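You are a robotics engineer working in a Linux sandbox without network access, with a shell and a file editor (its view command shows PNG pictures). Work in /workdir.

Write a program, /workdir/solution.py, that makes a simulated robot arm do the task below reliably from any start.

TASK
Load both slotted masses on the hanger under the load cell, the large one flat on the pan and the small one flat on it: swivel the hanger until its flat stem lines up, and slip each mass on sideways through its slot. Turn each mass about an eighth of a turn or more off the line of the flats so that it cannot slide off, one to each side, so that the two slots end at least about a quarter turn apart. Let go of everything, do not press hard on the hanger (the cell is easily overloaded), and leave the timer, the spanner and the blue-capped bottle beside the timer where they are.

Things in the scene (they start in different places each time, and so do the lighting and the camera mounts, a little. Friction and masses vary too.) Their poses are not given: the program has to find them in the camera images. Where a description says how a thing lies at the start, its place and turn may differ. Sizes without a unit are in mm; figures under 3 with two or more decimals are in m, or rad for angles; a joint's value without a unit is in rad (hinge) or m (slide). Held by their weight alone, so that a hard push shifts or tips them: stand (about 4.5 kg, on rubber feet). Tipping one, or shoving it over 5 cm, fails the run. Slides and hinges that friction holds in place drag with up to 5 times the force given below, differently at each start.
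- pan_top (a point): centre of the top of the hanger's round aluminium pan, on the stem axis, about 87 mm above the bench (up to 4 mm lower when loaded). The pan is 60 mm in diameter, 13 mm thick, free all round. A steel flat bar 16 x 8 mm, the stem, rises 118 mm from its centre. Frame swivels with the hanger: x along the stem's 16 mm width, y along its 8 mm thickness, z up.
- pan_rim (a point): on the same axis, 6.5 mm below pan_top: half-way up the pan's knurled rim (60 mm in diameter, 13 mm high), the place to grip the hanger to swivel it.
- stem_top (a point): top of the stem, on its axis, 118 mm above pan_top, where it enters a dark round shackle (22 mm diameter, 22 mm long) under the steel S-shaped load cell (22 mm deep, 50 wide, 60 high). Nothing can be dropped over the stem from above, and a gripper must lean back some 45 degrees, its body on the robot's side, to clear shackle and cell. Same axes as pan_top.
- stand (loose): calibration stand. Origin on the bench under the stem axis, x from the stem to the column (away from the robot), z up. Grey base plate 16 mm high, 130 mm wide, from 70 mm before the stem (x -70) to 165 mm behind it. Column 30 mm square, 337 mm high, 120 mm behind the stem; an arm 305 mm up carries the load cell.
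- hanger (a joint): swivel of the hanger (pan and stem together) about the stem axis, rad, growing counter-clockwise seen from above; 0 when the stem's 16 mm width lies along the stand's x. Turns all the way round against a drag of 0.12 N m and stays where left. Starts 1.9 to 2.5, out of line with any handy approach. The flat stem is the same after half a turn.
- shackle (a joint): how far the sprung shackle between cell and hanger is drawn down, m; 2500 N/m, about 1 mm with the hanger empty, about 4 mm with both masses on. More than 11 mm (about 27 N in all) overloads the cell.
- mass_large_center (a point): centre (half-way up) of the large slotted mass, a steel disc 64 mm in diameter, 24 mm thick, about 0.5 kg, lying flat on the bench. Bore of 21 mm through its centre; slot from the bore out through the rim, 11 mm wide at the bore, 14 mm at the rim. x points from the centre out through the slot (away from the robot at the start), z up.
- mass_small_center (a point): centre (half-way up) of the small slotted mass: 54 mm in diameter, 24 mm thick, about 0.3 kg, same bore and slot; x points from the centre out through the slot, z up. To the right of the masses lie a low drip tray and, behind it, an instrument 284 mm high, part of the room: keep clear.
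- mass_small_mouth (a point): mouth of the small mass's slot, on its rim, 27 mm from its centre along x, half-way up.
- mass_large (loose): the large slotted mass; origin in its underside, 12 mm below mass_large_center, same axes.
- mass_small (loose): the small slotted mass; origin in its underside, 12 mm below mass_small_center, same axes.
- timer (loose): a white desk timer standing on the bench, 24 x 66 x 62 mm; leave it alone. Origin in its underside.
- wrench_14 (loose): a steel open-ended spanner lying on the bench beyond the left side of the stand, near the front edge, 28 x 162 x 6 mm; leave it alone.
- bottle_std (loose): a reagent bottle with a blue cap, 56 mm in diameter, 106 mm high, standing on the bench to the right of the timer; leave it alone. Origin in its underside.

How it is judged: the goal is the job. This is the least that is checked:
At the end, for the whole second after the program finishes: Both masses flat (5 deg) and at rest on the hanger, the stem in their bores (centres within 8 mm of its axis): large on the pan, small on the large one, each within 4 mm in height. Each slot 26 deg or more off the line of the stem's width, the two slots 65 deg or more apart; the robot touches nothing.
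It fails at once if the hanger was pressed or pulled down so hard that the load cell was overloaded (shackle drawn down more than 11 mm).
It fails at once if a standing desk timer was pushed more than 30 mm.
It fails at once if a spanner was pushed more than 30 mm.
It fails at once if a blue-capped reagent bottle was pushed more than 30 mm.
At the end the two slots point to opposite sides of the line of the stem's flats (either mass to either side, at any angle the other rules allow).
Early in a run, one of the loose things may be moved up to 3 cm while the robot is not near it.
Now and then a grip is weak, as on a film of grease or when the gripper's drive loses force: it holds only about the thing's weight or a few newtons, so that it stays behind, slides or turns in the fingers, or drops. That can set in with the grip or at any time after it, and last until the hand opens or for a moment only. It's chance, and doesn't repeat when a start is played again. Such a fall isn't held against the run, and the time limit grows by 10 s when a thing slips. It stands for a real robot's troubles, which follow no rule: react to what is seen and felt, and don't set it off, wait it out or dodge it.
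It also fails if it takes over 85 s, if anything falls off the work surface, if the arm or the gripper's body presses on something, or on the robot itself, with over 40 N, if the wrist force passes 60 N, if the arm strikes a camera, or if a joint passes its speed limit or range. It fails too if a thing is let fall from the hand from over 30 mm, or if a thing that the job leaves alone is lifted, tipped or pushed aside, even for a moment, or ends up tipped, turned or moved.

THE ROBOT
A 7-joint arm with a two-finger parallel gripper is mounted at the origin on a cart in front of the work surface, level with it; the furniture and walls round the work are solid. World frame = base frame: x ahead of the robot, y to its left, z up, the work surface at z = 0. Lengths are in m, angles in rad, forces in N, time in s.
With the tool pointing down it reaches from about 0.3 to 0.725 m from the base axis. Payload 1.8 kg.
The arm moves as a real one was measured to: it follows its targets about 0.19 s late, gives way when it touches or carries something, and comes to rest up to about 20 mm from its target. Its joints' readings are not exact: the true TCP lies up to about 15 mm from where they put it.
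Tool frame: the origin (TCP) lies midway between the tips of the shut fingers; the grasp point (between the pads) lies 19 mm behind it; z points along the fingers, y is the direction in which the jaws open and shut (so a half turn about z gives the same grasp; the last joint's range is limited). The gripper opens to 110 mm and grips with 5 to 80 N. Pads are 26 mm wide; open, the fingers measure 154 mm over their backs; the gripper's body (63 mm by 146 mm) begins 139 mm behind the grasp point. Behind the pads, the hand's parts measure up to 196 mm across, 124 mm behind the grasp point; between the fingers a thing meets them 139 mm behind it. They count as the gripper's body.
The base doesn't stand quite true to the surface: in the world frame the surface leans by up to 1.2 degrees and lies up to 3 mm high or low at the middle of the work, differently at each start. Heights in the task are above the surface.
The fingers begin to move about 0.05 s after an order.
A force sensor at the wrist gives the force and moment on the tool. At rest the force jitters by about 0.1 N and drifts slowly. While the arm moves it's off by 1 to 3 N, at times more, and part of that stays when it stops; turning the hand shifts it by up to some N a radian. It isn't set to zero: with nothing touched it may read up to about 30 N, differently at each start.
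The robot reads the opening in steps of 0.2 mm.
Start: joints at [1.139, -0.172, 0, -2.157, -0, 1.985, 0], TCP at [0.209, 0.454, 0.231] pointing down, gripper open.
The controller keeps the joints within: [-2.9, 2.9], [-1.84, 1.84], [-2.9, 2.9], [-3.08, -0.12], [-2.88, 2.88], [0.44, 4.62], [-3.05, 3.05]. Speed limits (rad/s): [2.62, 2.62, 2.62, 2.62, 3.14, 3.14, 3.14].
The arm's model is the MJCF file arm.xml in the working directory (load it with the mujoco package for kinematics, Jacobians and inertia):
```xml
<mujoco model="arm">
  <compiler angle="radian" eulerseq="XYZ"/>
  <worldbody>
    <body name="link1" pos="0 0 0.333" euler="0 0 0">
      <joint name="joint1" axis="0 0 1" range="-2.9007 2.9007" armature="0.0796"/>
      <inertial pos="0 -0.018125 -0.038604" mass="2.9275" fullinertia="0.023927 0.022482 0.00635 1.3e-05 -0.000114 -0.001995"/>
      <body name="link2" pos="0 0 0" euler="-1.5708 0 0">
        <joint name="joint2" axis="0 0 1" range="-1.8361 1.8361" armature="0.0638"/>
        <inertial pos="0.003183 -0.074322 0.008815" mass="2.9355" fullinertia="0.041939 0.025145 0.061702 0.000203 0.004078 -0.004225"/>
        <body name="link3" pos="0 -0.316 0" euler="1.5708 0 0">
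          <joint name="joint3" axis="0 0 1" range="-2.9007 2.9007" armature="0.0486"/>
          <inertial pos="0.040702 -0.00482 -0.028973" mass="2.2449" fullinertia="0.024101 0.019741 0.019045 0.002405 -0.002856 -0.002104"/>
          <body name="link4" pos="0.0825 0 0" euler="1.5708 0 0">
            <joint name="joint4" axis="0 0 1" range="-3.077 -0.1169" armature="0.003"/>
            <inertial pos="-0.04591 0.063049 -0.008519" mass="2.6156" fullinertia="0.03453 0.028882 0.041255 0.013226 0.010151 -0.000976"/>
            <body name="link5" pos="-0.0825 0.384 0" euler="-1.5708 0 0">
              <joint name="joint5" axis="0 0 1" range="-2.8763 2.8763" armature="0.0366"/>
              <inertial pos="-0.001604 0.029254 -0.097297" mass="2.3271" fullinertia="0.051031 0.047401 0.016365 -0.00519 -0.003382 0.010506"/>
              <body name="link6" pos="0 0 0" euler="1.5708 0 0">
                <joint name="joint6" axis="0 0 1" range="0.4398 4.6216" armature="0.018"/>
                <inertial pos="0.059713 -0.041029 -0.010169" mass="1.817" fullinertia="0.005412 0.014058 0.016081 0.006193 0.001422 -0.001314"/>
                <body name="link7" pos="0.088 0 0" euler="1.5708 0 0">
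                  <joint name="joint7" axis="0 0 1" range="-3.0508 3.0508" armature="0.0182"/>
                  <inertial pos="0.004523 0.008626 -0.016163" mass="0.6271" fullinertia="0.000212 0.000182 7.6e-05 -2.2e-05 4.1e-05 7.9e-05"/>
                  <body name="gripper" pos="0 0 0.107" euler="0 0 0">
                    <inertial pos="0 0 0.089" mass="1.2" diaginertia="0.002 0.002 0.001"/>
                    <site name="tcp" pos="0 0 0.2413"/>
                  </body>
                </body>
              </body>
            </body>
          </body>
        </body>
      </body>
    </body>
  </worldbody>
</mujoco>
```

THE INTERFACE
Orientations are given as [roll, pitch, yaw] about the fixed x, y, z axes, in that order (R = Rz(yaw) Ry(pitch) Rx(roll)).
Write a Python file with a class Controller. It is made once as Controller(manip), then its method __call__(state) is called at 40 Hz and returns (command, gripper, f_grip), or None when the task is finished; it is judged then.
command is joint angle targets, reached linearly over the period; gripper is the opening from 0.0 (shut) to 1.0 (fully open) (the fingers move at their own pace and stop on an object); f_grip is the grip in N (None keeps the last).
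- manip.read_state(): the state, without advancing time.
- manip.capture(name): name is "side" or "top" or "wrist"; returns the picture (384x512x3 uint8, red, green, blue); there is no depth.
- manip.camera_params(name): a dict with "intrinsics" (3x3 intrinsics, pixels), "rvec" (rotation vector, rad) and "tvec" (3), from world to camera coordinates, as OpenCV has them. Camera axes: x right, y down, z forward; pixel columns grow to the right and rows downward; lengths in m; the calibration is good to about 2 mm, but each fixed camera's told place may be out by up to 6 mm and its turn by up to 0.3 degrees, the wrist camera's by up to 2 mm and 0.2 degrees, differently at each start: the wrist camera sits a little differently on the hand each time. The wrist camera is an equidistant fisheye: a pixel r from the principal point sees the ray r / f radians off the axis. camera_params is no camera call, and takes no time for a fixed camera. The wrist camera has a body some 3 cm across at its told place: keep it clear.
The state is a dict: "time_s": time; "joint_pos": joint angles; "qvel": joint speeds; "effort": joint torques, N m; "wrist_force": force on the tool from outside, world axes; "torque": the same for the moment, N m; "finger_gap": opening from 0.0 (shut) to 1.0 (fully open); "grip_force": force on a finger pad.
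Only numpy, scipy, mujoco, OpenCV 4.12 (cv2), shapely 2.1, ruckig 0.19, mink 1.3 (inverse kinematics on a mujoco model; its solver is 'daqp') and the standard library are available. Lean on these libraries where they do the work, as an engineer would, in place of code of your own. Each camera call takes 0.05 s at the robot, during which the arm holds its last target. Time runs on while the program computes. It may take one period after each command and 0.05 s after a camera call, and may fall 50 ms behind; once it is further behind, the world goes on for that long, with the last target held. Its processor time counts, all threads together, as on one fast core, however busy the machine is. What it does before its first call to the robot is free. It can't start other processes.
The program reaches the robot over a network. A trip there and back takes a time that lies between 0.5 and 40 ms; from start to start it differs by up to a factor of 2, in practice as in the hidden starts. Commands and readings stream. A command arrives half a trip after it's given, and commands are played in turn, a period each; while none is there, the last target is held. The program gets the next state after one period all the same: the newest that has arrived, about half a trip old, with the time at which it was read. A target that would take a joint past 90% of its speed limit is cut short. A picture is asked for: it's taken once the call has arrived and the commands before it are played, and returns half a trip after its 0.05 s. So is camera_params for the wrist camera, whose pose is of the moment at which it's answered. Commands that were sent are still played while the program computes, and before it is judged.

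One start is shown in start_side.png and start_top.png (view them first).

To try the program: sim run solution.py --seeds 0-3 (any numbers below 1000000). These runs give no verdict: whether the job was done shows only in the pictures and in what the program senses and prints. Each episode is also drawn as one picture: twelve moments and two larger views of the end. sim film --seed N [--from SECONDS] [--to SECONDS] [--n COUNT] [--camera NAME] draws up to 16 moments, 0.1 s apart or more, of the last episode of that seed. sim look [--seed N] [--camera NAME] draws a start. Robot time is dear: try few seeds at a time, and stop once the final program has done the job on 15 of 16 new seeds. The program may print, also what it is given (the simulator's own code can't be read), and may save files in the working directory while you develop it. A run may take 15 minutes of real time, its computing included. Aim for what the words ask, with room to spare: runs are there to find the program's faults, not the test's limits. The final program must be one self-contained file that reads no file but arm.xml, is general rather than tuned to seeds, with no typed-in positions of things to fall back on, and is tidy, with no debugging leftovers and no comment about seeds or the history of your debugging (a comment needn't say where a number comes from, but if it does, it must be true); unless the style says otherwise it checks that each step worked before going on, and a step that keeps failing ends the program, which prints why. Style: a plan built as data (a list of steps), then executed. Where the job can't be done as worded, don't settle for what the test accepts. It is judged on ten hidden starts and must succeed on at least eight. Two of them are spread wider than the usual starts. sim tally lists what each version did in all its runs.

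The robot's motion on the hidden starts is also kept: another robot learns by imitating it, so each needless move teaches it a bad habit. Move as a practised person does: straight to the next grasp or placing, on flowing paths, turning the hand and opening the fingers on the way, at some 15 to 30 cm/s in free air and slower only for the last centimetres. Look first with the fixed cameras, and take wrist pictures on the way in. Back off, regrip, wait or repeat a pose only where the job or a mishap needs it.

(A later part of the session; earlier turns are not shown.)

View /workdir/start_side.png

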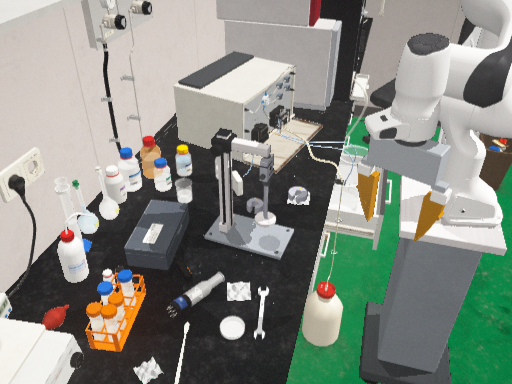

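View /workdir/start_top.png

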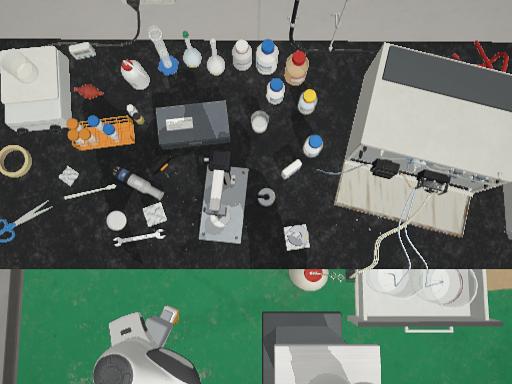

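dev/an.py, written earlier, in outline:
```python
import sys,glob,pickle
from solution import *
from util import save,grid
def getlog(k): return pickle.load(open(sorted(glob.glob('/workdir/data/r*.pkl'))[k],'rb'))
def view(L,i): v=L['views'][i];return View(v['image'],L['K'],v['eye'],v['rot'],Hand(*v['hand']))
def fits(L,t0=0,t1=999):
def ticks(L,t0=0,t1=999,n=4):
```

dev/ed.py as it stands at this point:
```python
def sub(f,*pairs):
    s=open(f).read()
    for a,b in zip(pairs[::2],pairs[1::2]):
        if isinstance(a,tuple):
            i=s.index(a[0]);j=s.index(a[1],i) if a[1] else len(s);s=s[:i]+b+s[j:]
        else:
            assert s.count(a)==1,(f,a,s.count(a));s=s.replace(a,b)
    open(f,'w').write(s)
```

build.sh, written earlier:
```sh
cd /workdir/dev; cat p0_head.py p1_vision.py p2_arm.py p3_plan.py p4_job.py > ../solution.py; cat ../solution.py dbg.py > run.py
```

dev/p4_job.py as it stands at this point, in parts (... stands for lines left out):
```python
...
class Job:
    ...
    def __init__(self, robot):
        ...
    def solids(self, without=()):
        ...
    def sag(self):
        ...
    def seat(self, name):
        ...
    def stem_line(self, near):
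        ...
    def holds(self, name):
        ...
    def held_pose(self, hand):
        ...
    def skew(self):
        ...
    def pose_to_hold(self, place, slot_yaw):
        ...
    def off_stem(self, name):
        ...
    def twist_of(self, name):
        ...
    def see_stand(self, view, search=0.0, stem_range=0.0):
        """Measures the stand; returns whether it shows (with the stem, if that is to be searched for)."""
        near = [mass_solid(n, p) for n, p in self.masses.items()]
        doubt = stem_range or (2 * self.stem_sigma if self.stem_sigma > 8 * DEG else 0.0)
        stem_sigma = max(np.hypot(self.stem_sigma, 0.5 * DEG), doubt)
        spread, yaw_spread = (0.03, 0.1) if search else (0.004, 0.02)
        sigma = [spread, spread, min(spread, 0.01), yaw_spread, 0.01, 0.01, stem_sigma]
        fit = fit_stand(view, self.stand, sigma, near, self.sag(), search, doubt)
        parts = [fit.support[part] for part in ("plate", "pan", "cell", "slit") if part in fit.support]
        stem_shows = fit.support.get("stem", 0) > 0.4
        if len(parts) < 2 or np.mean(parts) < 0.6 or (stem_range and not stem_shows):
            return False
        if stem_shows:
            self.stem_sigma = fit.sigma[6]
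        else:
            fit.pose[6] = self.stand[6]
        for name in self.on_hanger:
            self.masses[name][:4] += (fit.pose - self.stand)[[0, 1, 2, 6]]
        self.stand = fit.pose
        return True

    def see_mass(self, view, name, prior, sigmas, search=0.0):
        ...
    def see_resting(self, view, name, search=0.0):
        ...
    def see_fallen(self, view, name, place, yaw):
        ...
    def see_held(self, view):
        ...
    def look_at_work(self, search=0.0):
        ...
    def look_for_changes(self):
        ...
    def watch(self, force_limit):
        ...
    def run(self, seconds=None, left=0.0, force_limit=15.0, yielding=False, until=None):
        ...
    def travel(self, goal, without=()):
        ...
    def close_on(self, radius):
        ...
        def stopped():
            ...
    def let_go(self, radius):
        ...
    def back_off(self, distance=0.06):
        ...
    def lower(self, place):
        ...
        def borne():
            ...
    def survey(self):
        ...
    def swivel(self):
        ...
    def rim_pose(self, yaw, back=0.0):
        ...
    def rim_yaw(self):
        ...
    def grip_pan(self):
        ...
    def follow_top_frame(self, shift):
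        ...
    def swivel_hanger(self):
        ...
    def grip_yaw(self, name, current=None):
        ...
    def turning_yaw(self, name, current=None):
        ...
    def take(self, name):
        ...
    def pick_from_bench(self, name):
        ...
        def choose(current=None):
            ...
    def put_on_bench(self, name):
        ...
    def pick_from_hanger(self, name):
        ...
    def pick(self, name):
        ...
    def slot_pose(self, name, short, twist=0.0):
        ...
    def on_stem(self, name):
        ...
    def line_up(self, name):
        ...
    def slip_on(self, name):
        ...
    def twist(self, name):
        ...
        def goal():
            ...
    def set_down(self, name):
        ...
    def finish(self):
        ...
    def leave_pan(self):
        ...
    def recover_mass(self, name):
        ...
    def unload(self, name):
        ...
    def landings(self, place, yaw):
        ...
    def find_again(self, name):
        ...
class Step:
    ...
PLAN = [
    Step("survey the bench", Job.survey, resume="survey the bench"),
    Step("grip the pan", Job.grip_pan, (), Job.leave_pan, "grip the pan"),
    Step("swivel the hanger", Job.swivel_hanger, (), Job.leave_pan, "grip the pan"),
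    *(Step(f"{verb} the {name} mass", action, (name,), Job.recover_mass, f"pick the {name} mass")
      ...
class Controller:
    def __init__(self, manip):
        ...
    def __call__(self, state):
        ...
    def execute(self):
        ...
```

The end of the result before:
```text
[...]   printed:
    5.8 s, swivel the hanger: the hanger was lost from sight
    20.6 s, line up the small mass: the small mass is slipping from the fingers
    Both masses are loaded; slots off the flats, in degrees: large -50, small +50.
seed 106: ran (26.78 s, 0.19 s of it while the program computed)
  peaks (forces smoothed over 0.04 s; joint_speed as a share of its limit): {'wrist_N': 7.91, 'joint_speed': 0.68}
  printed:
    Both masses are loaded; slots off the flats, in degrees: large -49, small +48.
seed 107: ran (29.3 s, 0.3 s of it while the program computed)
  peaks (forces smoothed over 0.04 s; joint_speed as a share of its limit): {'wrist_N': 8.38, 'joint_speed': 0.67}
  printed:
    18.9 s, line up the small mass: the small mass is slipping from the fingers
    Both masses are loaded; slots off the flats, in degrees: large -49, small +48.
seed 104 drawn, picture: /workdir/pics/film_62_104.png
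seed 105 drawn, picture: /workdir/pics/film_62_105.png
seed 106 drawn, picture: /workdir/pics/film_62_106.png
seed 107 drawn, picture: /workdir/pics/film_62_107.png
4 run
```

```bash
cd /workdir; sim film --seed 107 --from 17.8 --to 21.5 --n 12 --camera wrist; sim run dev/run.py --seeds 105; cd dev; python -c "
from an import *
L=getlog(-1);fits(L,0,9)
o=[]
for kk,i in ((-1,2),(-1,3)):
    v=view(L,i);k=2;im=cv2.resize(v.image,None,fx=k,fy=k,interpolation=cv2.INTER_CUBIC)
    for j,kind,p,s,sup,e in L['fits']:
        if j==i and kind=='stand':
            for u in v.project(placed(stand_edges(p,v.eye,e['sag']),p)[0]): cv2.circle(im,tuple(((u+.5)*k-.5).round().astype(int).tolist()),1,(255,0,0),-1)
    o.append(im[:700,100:900])
save('/tmp/z0.png',grid(o,2))
for k in range(-24,0):
    L=getlog(k)
    for i,kind,p,s,sup,e in L['fits']:
        if L['views'][i]['step'].startswith('swivel'): print(k,{a:round(b,2) for a,b in sup.items()})
"
```

View /tmp/z0.png

```text
picture: /workdir/pics/part_0_107.png
seed 105: ran (25.13 s, 0.43 s of it while the program computed)
  peaks (forces smoothed over 0.04 s; joint_speed as a share of its limit): {'wrist_N': 8.56, 'joint_speed': 0.76}
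  printed:
    Both masses are loaded; slots off the flats, in degrees: large -50, small +50.
    data/r1799218944.42.pkl 0.0 0.4 4.6 6.2 9.1 10.6 12.1 13.5 14.7 17.5 19.2 20.8 22.1 23.1
seed 105 drawn, picture: /workdir/pics/film_63_105.png
1 run
 0  3.02 grip the pan stand [463.  283.8   1.4] [ -0.2  -0.9   0.4 119.7] S cell f:1.0 pan:0.7 plate:1.0 slit:1.0 stem:1.0 stem f:0.7 
 1  3.73 grip the pan stand [463.5 284.7   2.6] [ -0.2  -0.9   0.4 119.5]  cell f:1.0 pan:0.5 plate:1.0 slit:1.0 stem:1.0 stem f:0.7 
 2  4.03 grip the pan stand [463.5 284.7   3.4] [ -0.2  -0.9   0.4 118.2]  cell f:1.0 pan:0.3 plate:1.0 slit:1.0 stem:1.0 stem f:0.5 
 3  5.81 swivel the h stand [463.4 285.5   4.5] [-0.5 -0.7  0.3 90. ]  cell f:1.0 pan:0.2 plate:1.0 stem:1.0 stem f:1.0 
 4  7.69 pick the lar large [498.  -10.4   2.7] [93.8 -0.2  0.4] S bore:1.0 rim:1.0 slot:1.0 dot:1.0 
 5  8.17 pick the lar large [498.  -10.5   2.4] [93.8 -0.5  0.6]  bore:1.0 rim:1.0 slot:1.0 dot:1.0 
 6  8.40 pick the lar large [498.3 -11.1   3. ] [93.7 -0.4  0.6]  bore:0.9 rim:1.0 slot:1.0 dot:1.0 
-24 {'cell foot': 0.15, 'pan': 0.72, 'plate': 1.0, 'stem': 0.78, 'stem foot': 0.6}
-23 {'cell foot': 0.85, 'pan': 0.47, 'plate': 1.0, 'stem': 0.79, 'stem foot': 0.73}
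-22 {'cell foot': 0.94, 'pan': 0.47, 'plate': 1.0, 'stem': 0.93, 'stem foot': 0.93}
-21 {'cell foot': 0.38, 'pan': 0.42, 'plate': 0.81, 'stem': 1.0, 'stem foot': 1.0}
-20 {'cell foot': 0.94, 'pan': 0.37, 'plate': 1.0, 'stem': 0.98, 'stem foot': 1.0}
-19 {'cell foot': 0.91, 'pan': 0.57, 'plate': 0.88, 'stem': 0.96, 'stem foot': 1.0}
-18 {'cell foot': 0.97, 'pan': 0.72, 'plate': 1.0, 'stem': 0.98, 'stem foot': 0.33}
-17 {'cell foot': 1.0, 'pan': 0.38, 'plate': 1.0, 'stem': 0.96, 'stem foot': 0.87}
-16 {'cell foot': 0.97, 'pan': 0.62, 'plate': 1.0, 'stem': 0.98, 'stem foot': 0.67}
-15 {'cell foot': 0.41, 'pan': 0.63, 'plate': 1.0, 'stem': 0.96, 'stem foot': 1.0}
-14 {'cell foot': 0.97, 'pan': 0.49, 'plate': 1.0, 'stem': 0.98, 'stem foot': 0.6}
-13 {'cell foot': 0.59, 'pan': 0.53, 'plate': 1.0, 'stem': 0.38, 'stem foot': 0.47}
-13 {'cell foot': 1.0, 'pan': 0.6, 'plate': 1.0, 'stem': 0.96, 'stem foot': 0.67}
-12 {'cell foot': 1.0, 'pan': 0.66, 'plate': 1.0, 'stem': 1.0, 'stem foot': 0.73}
-11 {'cell foot': 1.0, 'pan': 0.66, 'plate': 1.0, 'stem': 1.0, 'stem foot': 0.73}
-10 {'cell foot': 1.0, 'pan': 0.61, 'plate': 1.0, 'stem': 1.0, 'stem foot': 0.6}
-9 {'cell foot': 1.0, 'pan': 0.93, 'plate': 1.0, 'slit': 1.0, 'stem': 1.0, 'stem foot': 0.87}
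-8 {'cell foot': 1.0, 'pan': 0.67, 'plate': 1.0, 'stem': 0.93, 'stem foot': 0.53}
-8 {'cell foot': 1.0, 'pan': 0.73, 'plate': 1.0, 'stem': 0.95, 'stem foot': 0.67}
-7 {'cell foot': 0.97, 'pan': 0.4, 'plate': 1.0, 'stem': 1.0, 'stem foot': 1.0}
-6 {'cell foot': 1.0, 'pan': 0.47, 'plate': 1.0, 'slit': 1.0, 'stem': 0.95, 'stem foot': 0.67}
-5 {'cell foot': 1.0, 'pan': 0.36, 'plate': 1.0, 'slit': 1.0, 'stem': 0.96, 'stem foot': 1.0}
-4 {'cell foot': 0.97, 'pan': 0.5, 'plate': 1.0, 'stem': 0.96, 'stem foot': 0.8}
-3 {'cell foot': 1.0, 'pan': 0.23, 'plate': 1.0, 'stem': 1.0, 'stem foot': 1.0}
-2 {'cell foot': 0.97, 'pan': 0.78, 'plate': 0.97, 'slit': 1.0, 'stem': 1.0, 'stem foot': 0.6}
-1 {'cell foot': 1.0, 'pan': 0.24, 'plate': 0.97, 'stem': 1.0, 'stem foot': 1.0}
```

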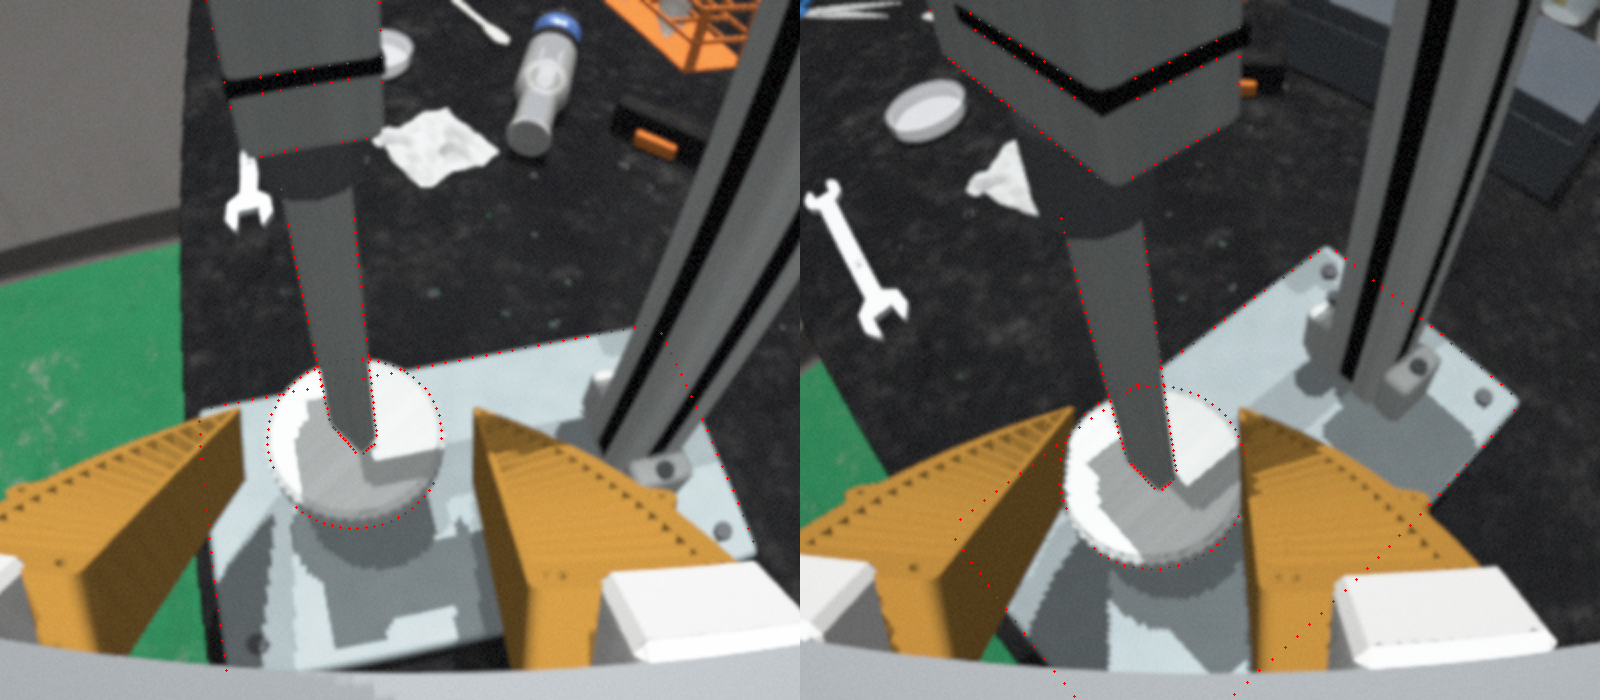

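```bash
cd /workdir/dev; python - <<'E'
from ed import sub
sub('p4_job.py','''        parts = [fit.support[part] for part in ("plate", "pan", "cell", "slit") if part in fit.support]
''','''        parts = [share for part, share in fit.support.items() if part != "stem foot"]
''','len(parts) < 2 or np.mean(parts) < 0.6 or','len(parts) < 3 or np.mean(parts) < 0.65 or')
from an import *
r=[]
for k in range(-15,0):
    L=getlog(k)
    for i,kind,p,s,sup,e in L['fits']:
        if kind=='stand':
            q=[b for a,b in sup.items() if a!='stem foot'];r.append((np.mean(q) if q else 0,len(q),k,i,L['views'][i]['step'],e['search'],{a:round(b,1) for a,b in sup.items()}))
print(len(r))
for x in sorted(r,key=lambda x:x[0])[:14]: print('%.2f'%x[0],*x[1:])
print([x[2:5] for x in r if x[1]<3])
E
cd ..; sh dev/build.sh
```

View /workdir/pics/part_0_107.png

```text
298
0.14 3 -5 12 line up the large mass 0.0 {'pan': 0.2, 'plate': 0.1, 'stem': 0.2, 'stem foot': 0.3}
0.50 4 -12 29 line up the large mass 0.0 {'cell foot': 0.8, 'pan': 0.2, 'plate': 0.2, 'stem': 0.9, 'stem foot': 0.3}
0.50 4 -14 31 twist the small mass 0.0 {'cell': 0.1, 'cell foot': 0.9, 'plate': 0.5, 'stem': 0.4}
0.57 4 -14 32 set down the small mass 0.0 {'cell': 0.1, 'cell foot': 0.6, 'plate': 0.9, 'stem': 0.6}
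0.61 2 -4 21 line up the small mass 0.0 {'plate': 0.8, 'stem': 0.4}
0.62 4 -13 3 swivel the hanger 0.0 {'cell foot': 0.6, 'pan': 0.5, 'plate': 1.0, 'stem': 0.4, 'stem foot': 0.5}
0.64 2 -4 21 line up the small mass 0.036 {'plate': 0.9, 'stem': 0.4}
0.65 4 -12 35 twist the large mass 0.0 {'cell': 0.9, 'cell foot': 0.6, 'plate': 0.7, 'stem': 0.4}
0.68 4 -15 24 line up the small mass 0.0 {'cell': 0.6, 'cell foot': 0.6, 'plate': 1.0, 'stem': 0.6}
0.71 4 -12 17 twist the large mass 0.0 {'cell': 1.0, 'cell foot': 0.5, 'plate': 0.5, 'stem': 0.8}
0.74 3 -3 20 line up the small mass 0.0 {'pan': 0.4, 'plate': 1.0, 'stem': 0.8}
0.75 4 -15 3 swivel the hanger 0.0 {'cell foot': 0.4, 'pan': 0.6, 'plate': 1.0, 'stem': 1.0, 'stem foot': 1.0}
0.76 5 -3 14 twist the large mass 0.0 {'cell': 0.6, 'cell foot': 0.6, 'plate': 1.0, 'slit': 1.0, 'stem': 0.6}
0.77 6 -1 14 twist the large mass 0.0 {'cell': 0.9, 'cell foot': 1.0, 'pan': 0.0, 'plate': 1.0, 'slit': 1.0, 'stem': 0.8}
[(-4, 21, 'line up the small mass'), (-4, 21, 'line up the small mass')]
```

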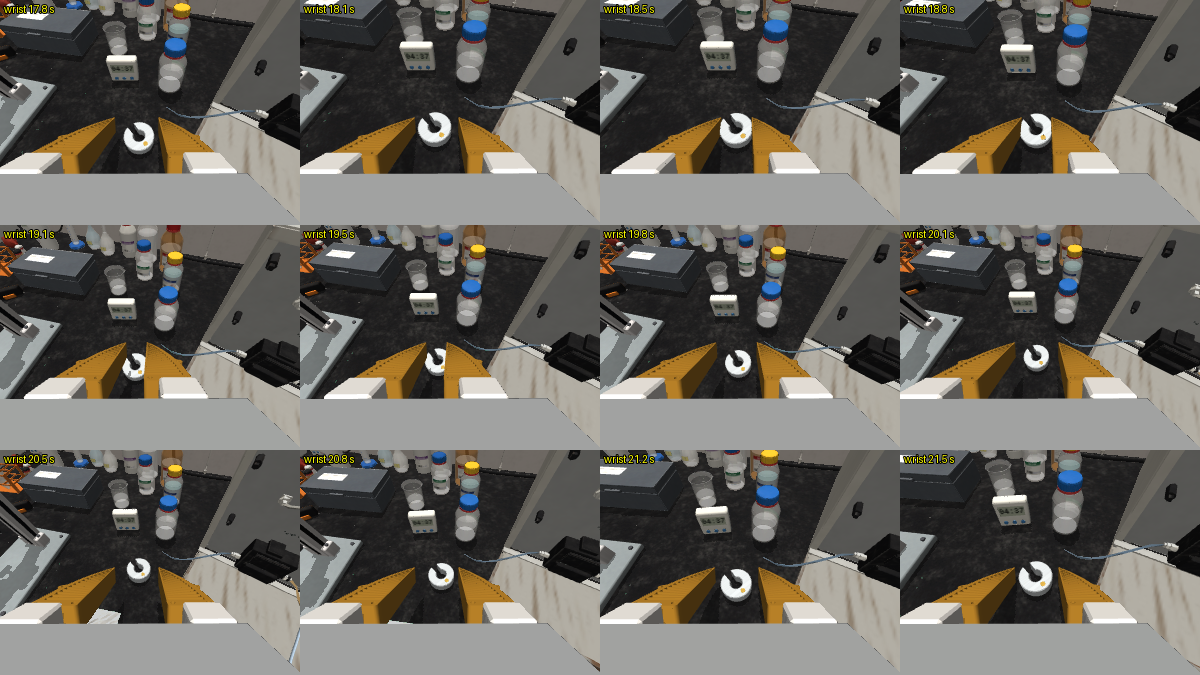

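```bash
cd /workdir; md5sum solution.py; sim run solution.py --seeds 200-203; sim run solution.py --seeds 204-207
```

```text
dba30445c01de57ef57d218b49c1ca3f  solution.py
seed 200: ran (24.84 s, 0.22 s of it while the program computed)
  peaks (forces smoothed over 0.04 s; joint_speed as a share of its limit): {'wrist_N': 8.15, 'joint_speed': 0.73}
  printed:
    Both masses are loaded; slots off the flats, in degrees: large -50, small +49.
seed 201: ran (25.32 s, 0.17 s of it while the program computed)
  peaks (forces smoothed over 0.04 s; joint_speed as a share of its limit): {'wrist_N': 8.64, 'joint_speed': 0.61}
  printed:
    Both masses are loaded; slots off the flats, in degrees: large +49, small -50.
seed 202: ran (23.78 s, 0.23 s of it while the program computed)
  peaks (forces smoothed over 0.04 s; joint_speed as a share of its limit): {'wrist_N': 7.84, 'joint_speed': 0.61}
  printed:
    Both masses are loaded; slots off the flats, in degrees: large +49, small -51.
seed 203: ran (29.75 s, 0.23 s of it while the program computed)
  peaks (forces smoothed over 0.04 s; joint_speed as a share of its limit): {'wrist_N': 7.35, 'joint_speed': 0.77}
  printed:
    Both masses are loaded; slots off the flats, in degrees: large -50, small +48.
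seed 200 drawn, picture: /workdir/pics/film_67_200.png
seed 201 drawn, picture: /workdir/pics/film_67_201.png
seed 202 drawn, picture: /workdir/pics/film_67_202.png
seed 203 drawn, picture: /workdir/pics/film_67_203.png
4 run
seed 204: ran (25.45 s, 0.26 s of it while the program computed)
  peaks (forces smoothed over 0.04 s; joint_speed as a share of its limit): {'wrist_N': 7.3, 'joint_speed': 0.75}
  printed:
    Both masses are loaded; slots off the flats, in degrees: large +49, small -50.
seed 205: ran (24.31 s, 0.38 s of it while the program computed)
  peaks (forces smoothed over 0.04 s; joint_speed as a share of its limit): {'wrist_N': 7.54, 'joint_speed': 0.67}
  printed:
    Both masses are loaded; slots off the flats, in degrees: large -49, small +51.
seed 206: ran (25.59 s, 0.29 s of it while the program computed)
  peaks (forces smoothed over 0.04 s; joint_speed as a share of its limit): {'wrist_N': 8.12, 'joint_speed': 0.64}
  printed:
    Both masses are loaded; slots off the flats, in degrees: large -50, small +49.
seed 207: ran (25.45 s, 0.22 s of it while the program computed)
  peaks (forces smoothed over 0.04 s; joint_speed as a share of its limit): {'wrist_N': 8.21, 'joint_speed': 0.78}
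  printed:
    Both masses are loaded; slots off the flats, in degrees: large -50, small +49.
seed 204 drawn, picture: /workdir/pics/film_71_204.png
seed 205 drawn, picture: /workdir/pics/film_71_205.png
seed 206 drawn, picture: /workdir/pics/film_71_206.png
seed 207 drawn, picture: /workdir/pics/film_71_207.png
4 run
```

```bash
cd /workdir; sim run solution.py --seeds 208-211; sim run solution.py --seeds 212-215; sim tally | tail -12; python - <<'E'
import cv2,glob,numpy as np
o=[]
for s in range(200,216):
    im=cv2.imread(glob.glob(f'pics/film_*_{s}.png')[0])[675:,:600][130:330,170:400];im=cv2.resize(im,None,fx=2,fy=2,interpolation=cv2.INTER_CUBIC);cv2.putText(im,str(s),(5,25),0,.8,(0,255,255),2);o.append(im)
cv2.imwrite('/tmp/z0.png',np.vstack([np.hstack(o[i:i+4]) for i in range(0,16,4)]))
E
```

View /tmp/z0.png

```text
seed 208: ran (24.26 s, 0.29 s of it while the program computed)
  peaks (forces smoothed over 0.04 s; joint_speed as a share of its limit): {'wrist_N': 8.67, 'joint_speed': 0.62}
  printed:
    Both masses are loaded; slots off the flats, in degrees: large +49, small -49.
seed 209: ran (24.72 s, 0.21 s of it while the program computed)
  peaks (forces smoothed over 0.04 s; joint_speed as a share of its limit): {'wrist_N': 8.91, 'joint_speed': 0.61}
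  printed:
    Both masses are loaded; slots off the flats, in degrees: large +49, small -50.
seed 210: ran (26.12 s, 0.19 s of it while the program computed)
  peaks (forces smoothed over 0.04 s; joint_speed as a share of its limit): {'wrist_N': 8.36, 'joint_speed': 0.74}
  printed:
    15.9 s, pick the small mass: the small mass is not in the wrist picture
    Both masses are loaded; slots off the flats, in degrees: large -49, small +49.
seed 211: ran (29.88 s, 0.23 s of it while the program computed)
  peaks (forces smoothed over 0.04 s; joint_speed as a share of its limit): {'wrist_N': 8.58, 'joint_speed': 0.61}
  printed:
    Both masses are loaded; slots off the flats, in degrees: large +50, small -50.
seed 208 drawn, picture: /workdir/pics/film_75_208.png
seed 209 drawn, picture: /workdir/pics/film_75_209.png
seed 210 drawn, picture: /workdir/pics/film_75_210.png
seed 211 drawn, picture: /workdir/pics/film_75_211.png
4 run
seed 212: ran (24.08 s, 0.32 s of it while the program computed)
  peaks (forces smoothed over 0.04 s; joint_speed as a share of its limit): {'wrist_N': 8.16, 'joint_speed': 0.72}
  printed:
    Both masses are loaded; slots off the flats, in degrees: large -50, small +50.
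seed 213: ran (30.1 s, 0.22 s of it while the program computed)
  peaks (forces smoothed over 0.04 s; joint_speed as a share of its limit): {'wrist_N': 8.23, 'joint_speed': 0.71}
  printed:
    9.2 s, line up the large mass: the large mass is slipping from the fingers
    Both masses are loaded; slots off the flats, in degrees: large -50, small +51.
seed 214: ran (32.79 s, 0.23 s of it while the program computed)
  peaks (forces smoothed over 0.04 s; joint_speed as a share of its limit): {'wrist_N': 6.87, 'joint_speed': 0.65}
  printed:
    18.4 s, pick the small mass: the small mass is slipping from the fingers
    Both masses are loaded; slots off the flats, in degrees: large -50, small +50.
seed 215: ran (24.92 s, 0.32 s of it while the program computed)
  peaks (forces smoothed over 0.04 s; joint_speed as a share of its limit): {'wrist_N': 7.6, 'joint_speed': 0.65}
  printed:
    Both masses are loaded; slots off the flats, in degrees: large +49, small -51.
seed 212 drawn, picture: /workdir/pics/film_79_212.png
seed 213 drawn, picture: /workdir/pics/film_79_213.png
seed 214 drawn, picture: /workdir/pics/film_79_214.png
seed 215 drawn, picture: /workdir/pics/film_79_215.png
4 run
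version 6, dev/run.py: 3 runs, on seeds 1-3; peak wrist force 8 N, highest fall 1 mm, largest shift of a thing to be left alone 0 mm
version 7, dev/run.py: 11 runs, on seeds 0,3-6,10,15,17-18,21,23; peak wrist force 18 N, highest fall 2 mm, largest shift of a thing to be left alone 0 mm
version 8, dev/run.py: 3 runs, on seeds 11,21,23; peak wrist force 8 N, highest fall 0 mm, largest shift of a thing to be left alone 0 mm
version 9, dev/runi.py: 1 runs, on seeds 14; peak wrist force 11 N, highest fall 47 mm, largest shift of a thing to be left alone 0 mm
version 10, dev/runi.py: 1 runs, on seeds 16; peak wrist force 9 N, highest fall 52 mm, largest shift of a thing to be left alone 0 mm
version 11, dev/runi.py: 1 runs, on seeds 7; peak wrist force 8 N, highest fall 77 mm, largest shift of a thing to be left alone 0 mm
version 12, dev/run.py: 3 runs, on seeds 8-9,17; peak wrist force 9 N, highest fall 0 mm, largest shift of a thing to be left alone 0 mm
version 13, solution.py: 4 runs, on seeds 100-103; peak wrist force 8 N, highest fall 0 mm, largest shift of a thing to be left alone 0 mm
version 14, dev/run.py: 1 runs, on seeds 102; peak wrist force 7 N, highest fall 0 mm, largest shift of a thing to be left alone 0 mm
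version 15, solution.py: 5 runs, on seeds 102,104-107; peak wrist force 8 N, highest fall 4 mm, largest shift of a thing to be left alone 0 mm
version 16, dev/run.py: 1 runs, on seeds 105; peak wrist force 9 N, highest fall 0 mm, largest shift of a thing to be left alone 0 mm
version 17, solution.py as it stands: 16 runs, on seeds 200-215; peak wrist force 9 N, highest fall 0 mm, largest shift of a thing to be left alone 0 mm
```

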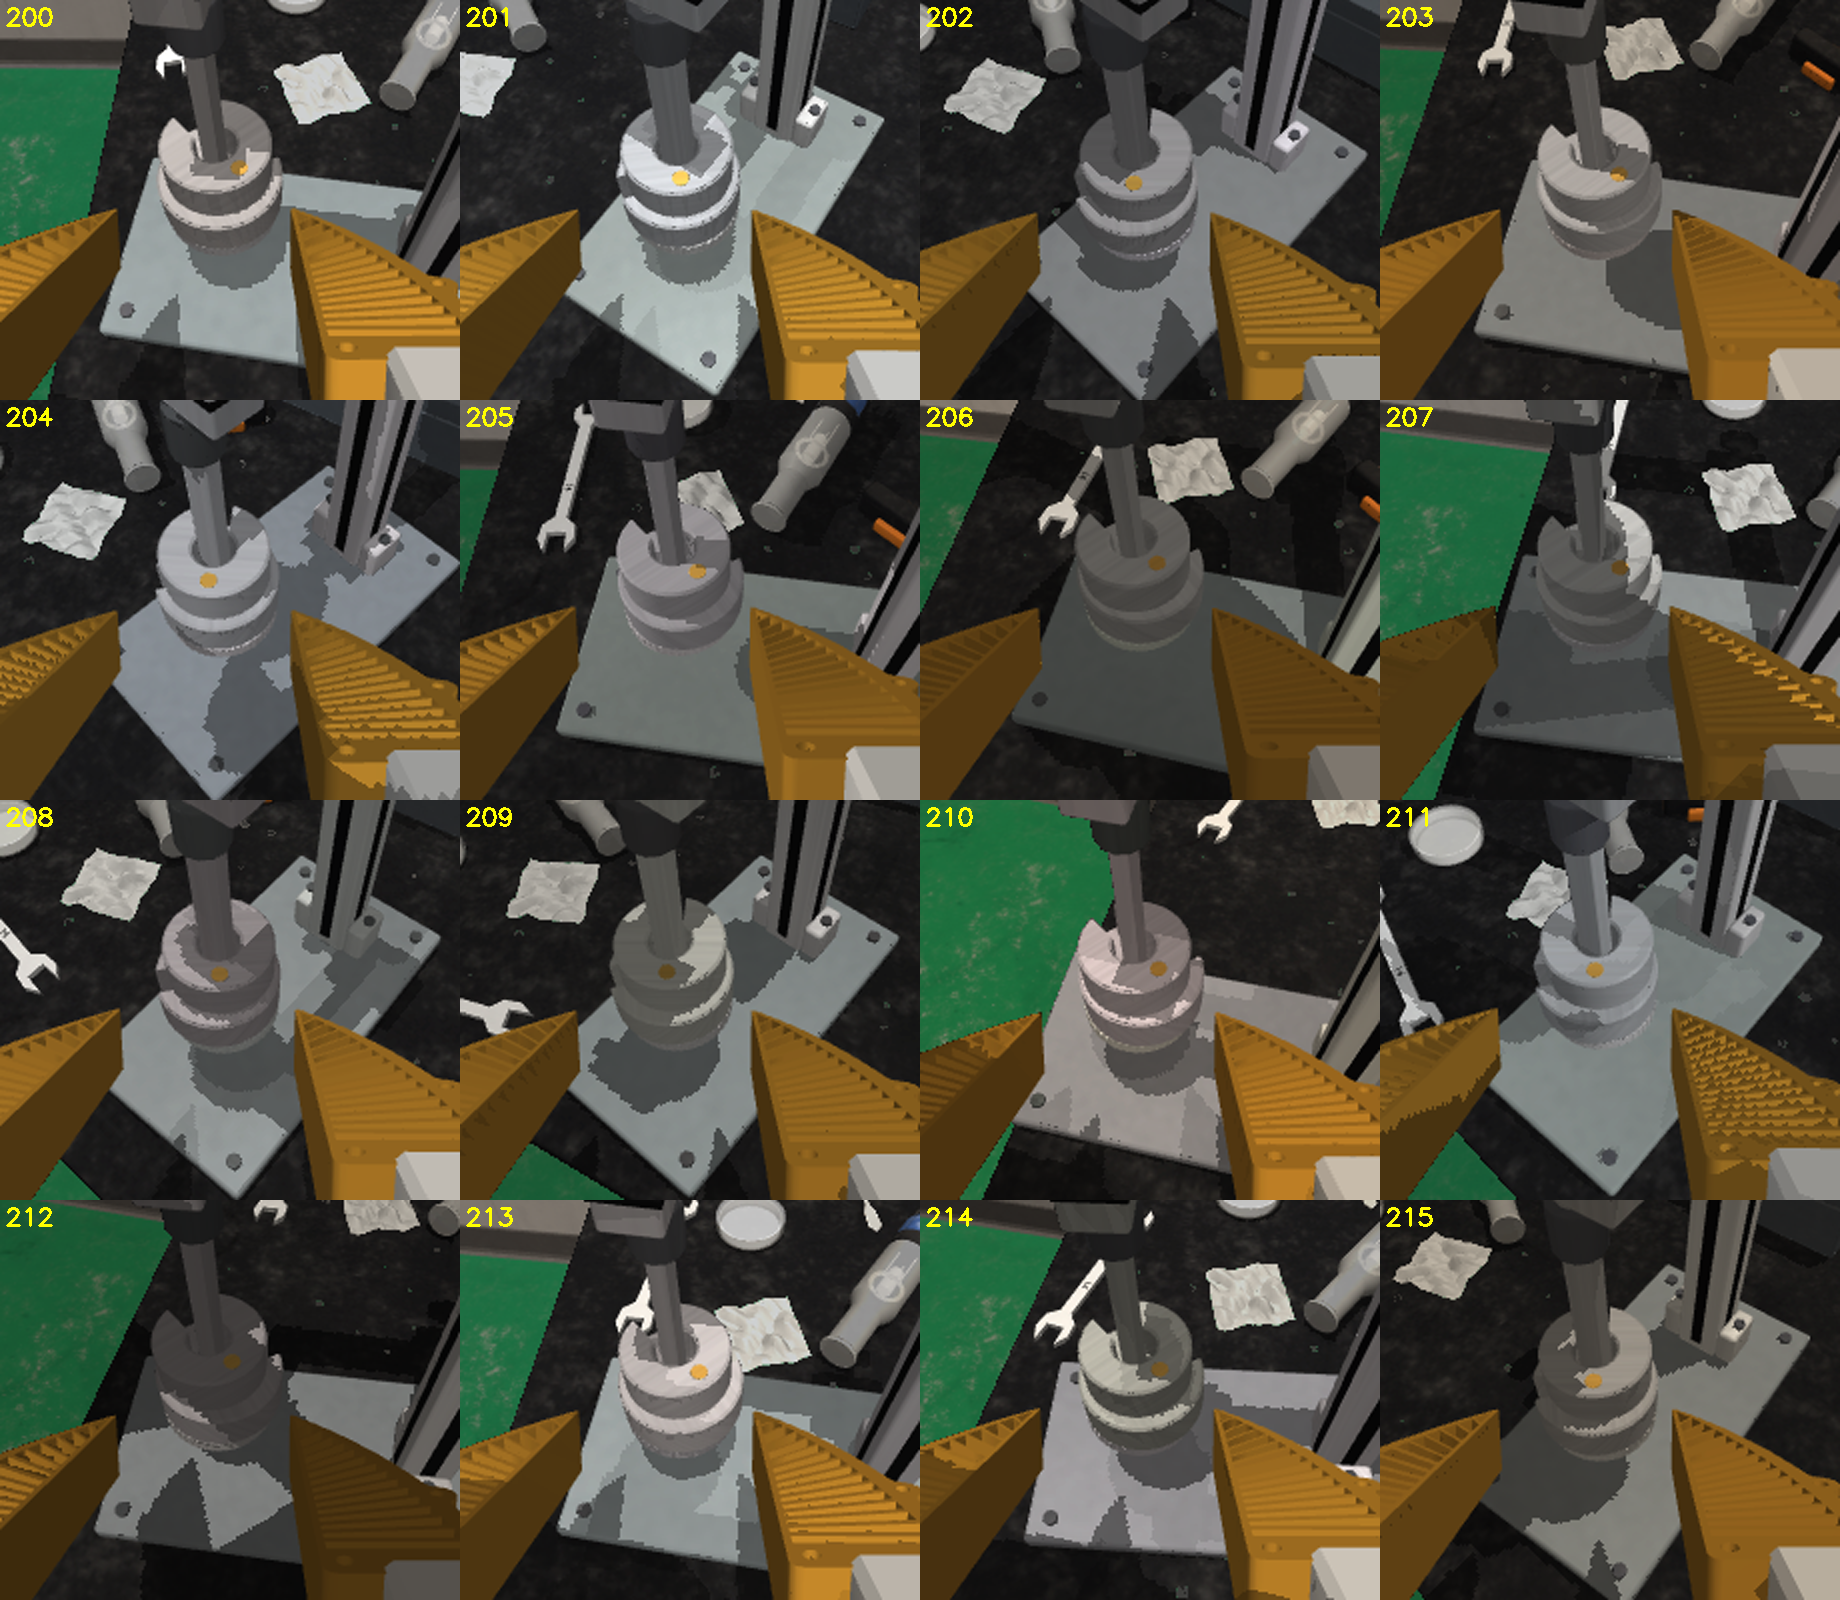

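```bash
cd /workdir; sim film --seed 210 --from 14.6 --to 18.5 --n 8 --camera wrist; sim film --seed 213 --from 8.6 --to 12.5 --n 8 --camera wrist; sim film --seed 214 --from 17.8 --to 22 --n 8 --camera wrist; python -c "
import cv2,glob,numpy as np
cv2.imwrite('/tmp/z0.png',cv2.resize(np.vstack([cv2.imread(sorted(glob.glob(f'pics/part_*_{s}.png'))[-1]) for s in (210,213,214)]),None,fx=1.4,fy=1.4))"; md5sum solution.py; grep -n -i "seed\|debug\|pickle\|open(" solution.py
```

View /tmp/z0.png

```text
picture: /workdir/pics/part_1_210.png
picture: /workdir/pics/part_2_213.png
picture: /workdir/pics/part_3_214.png
dba30445c01de57ef57d218b49c1ca3f  solution.py
```

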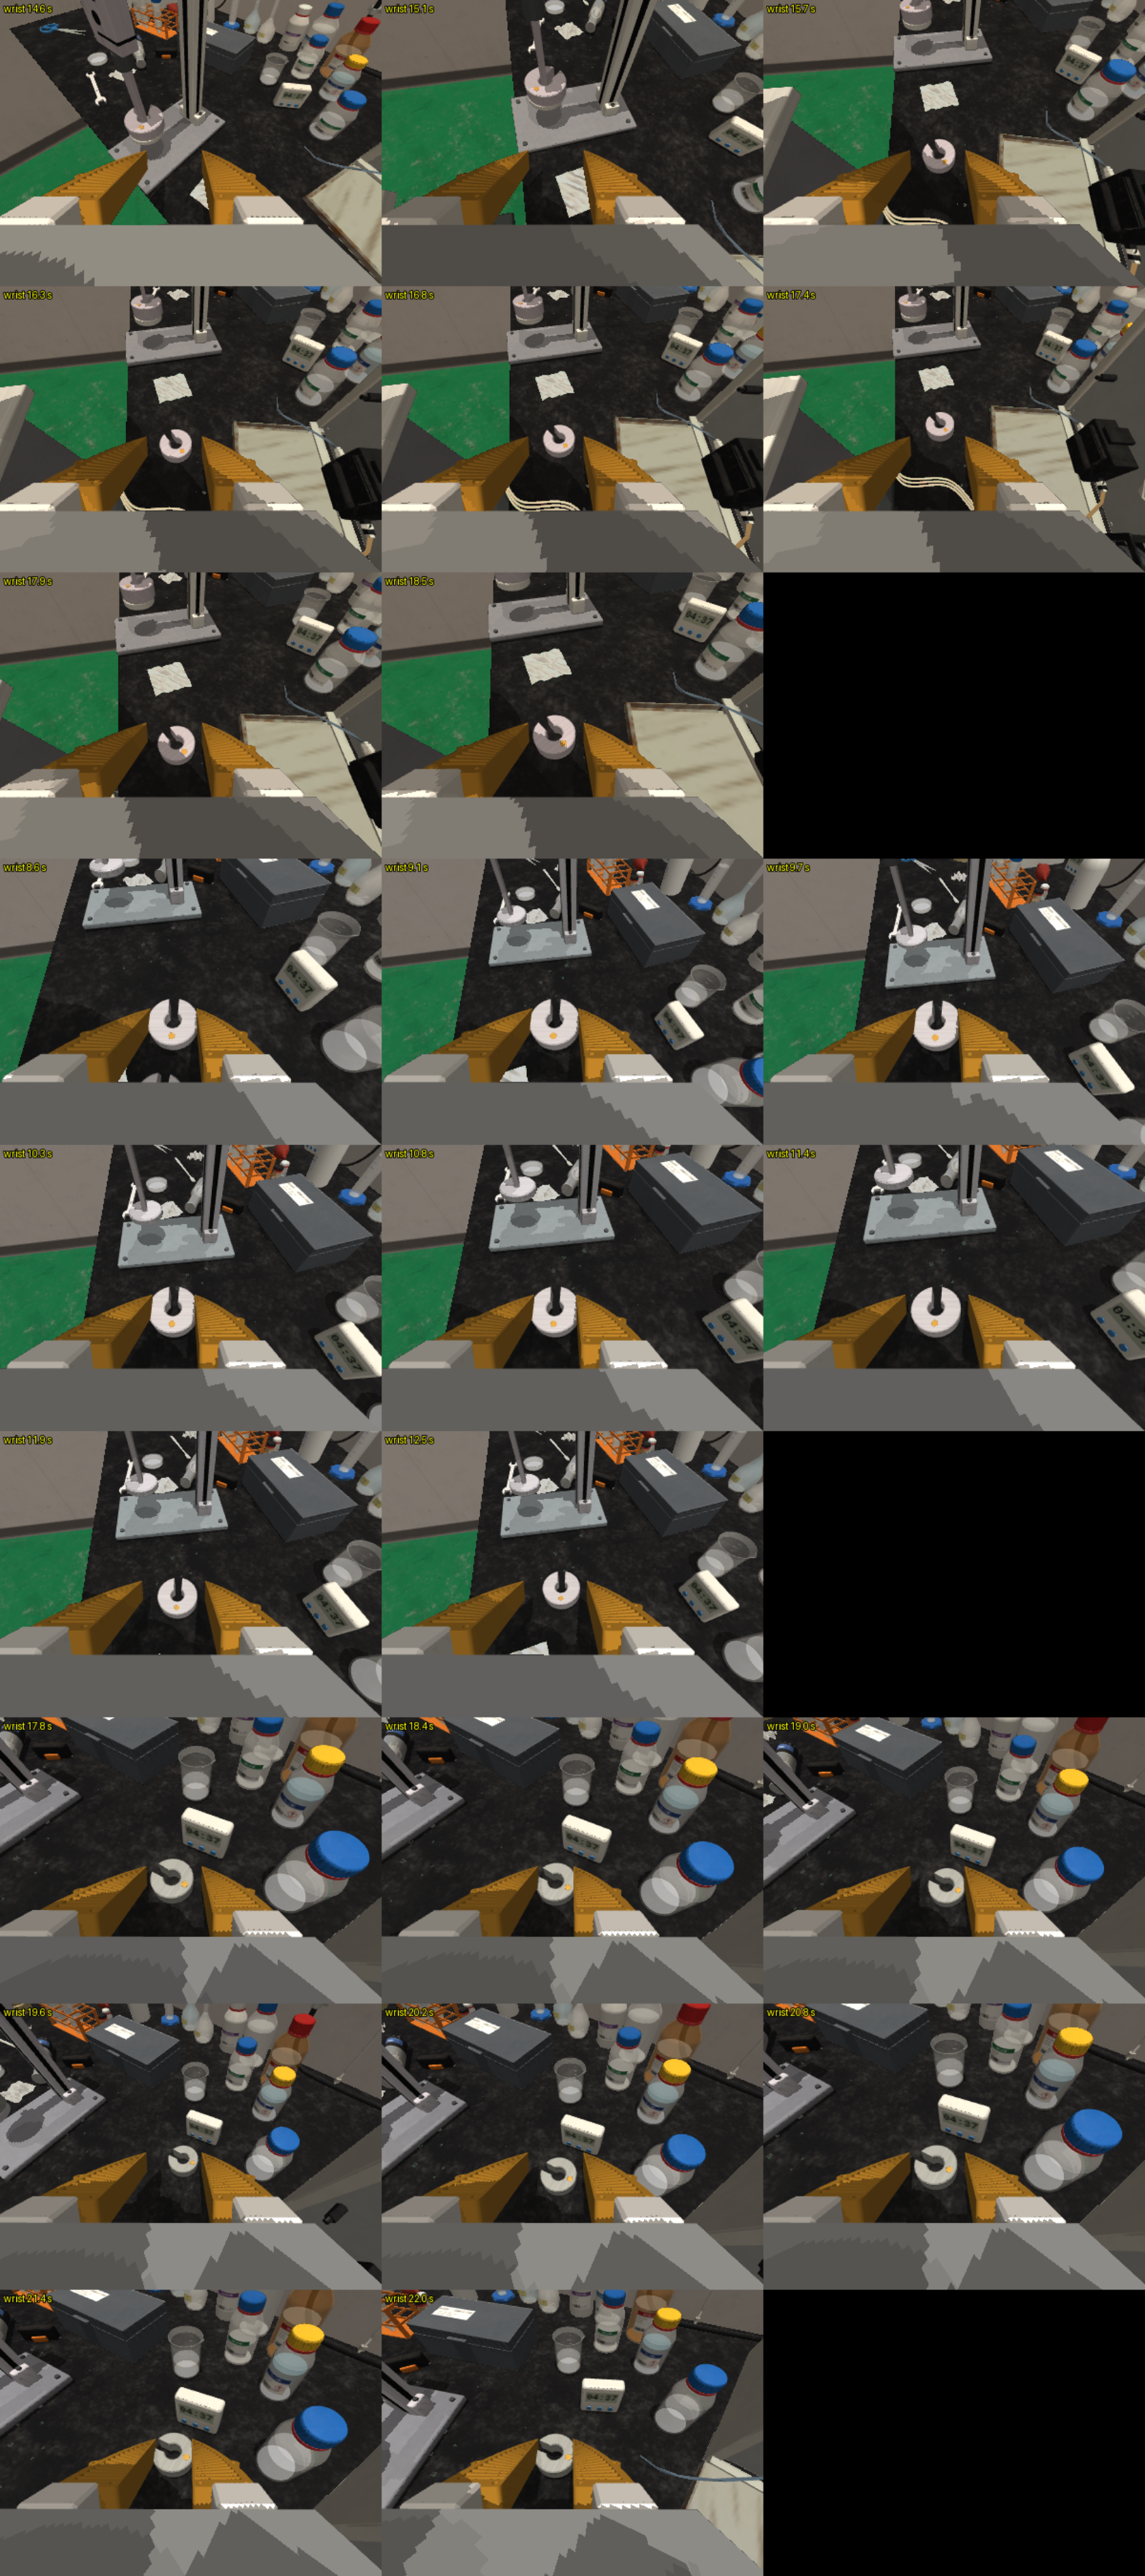

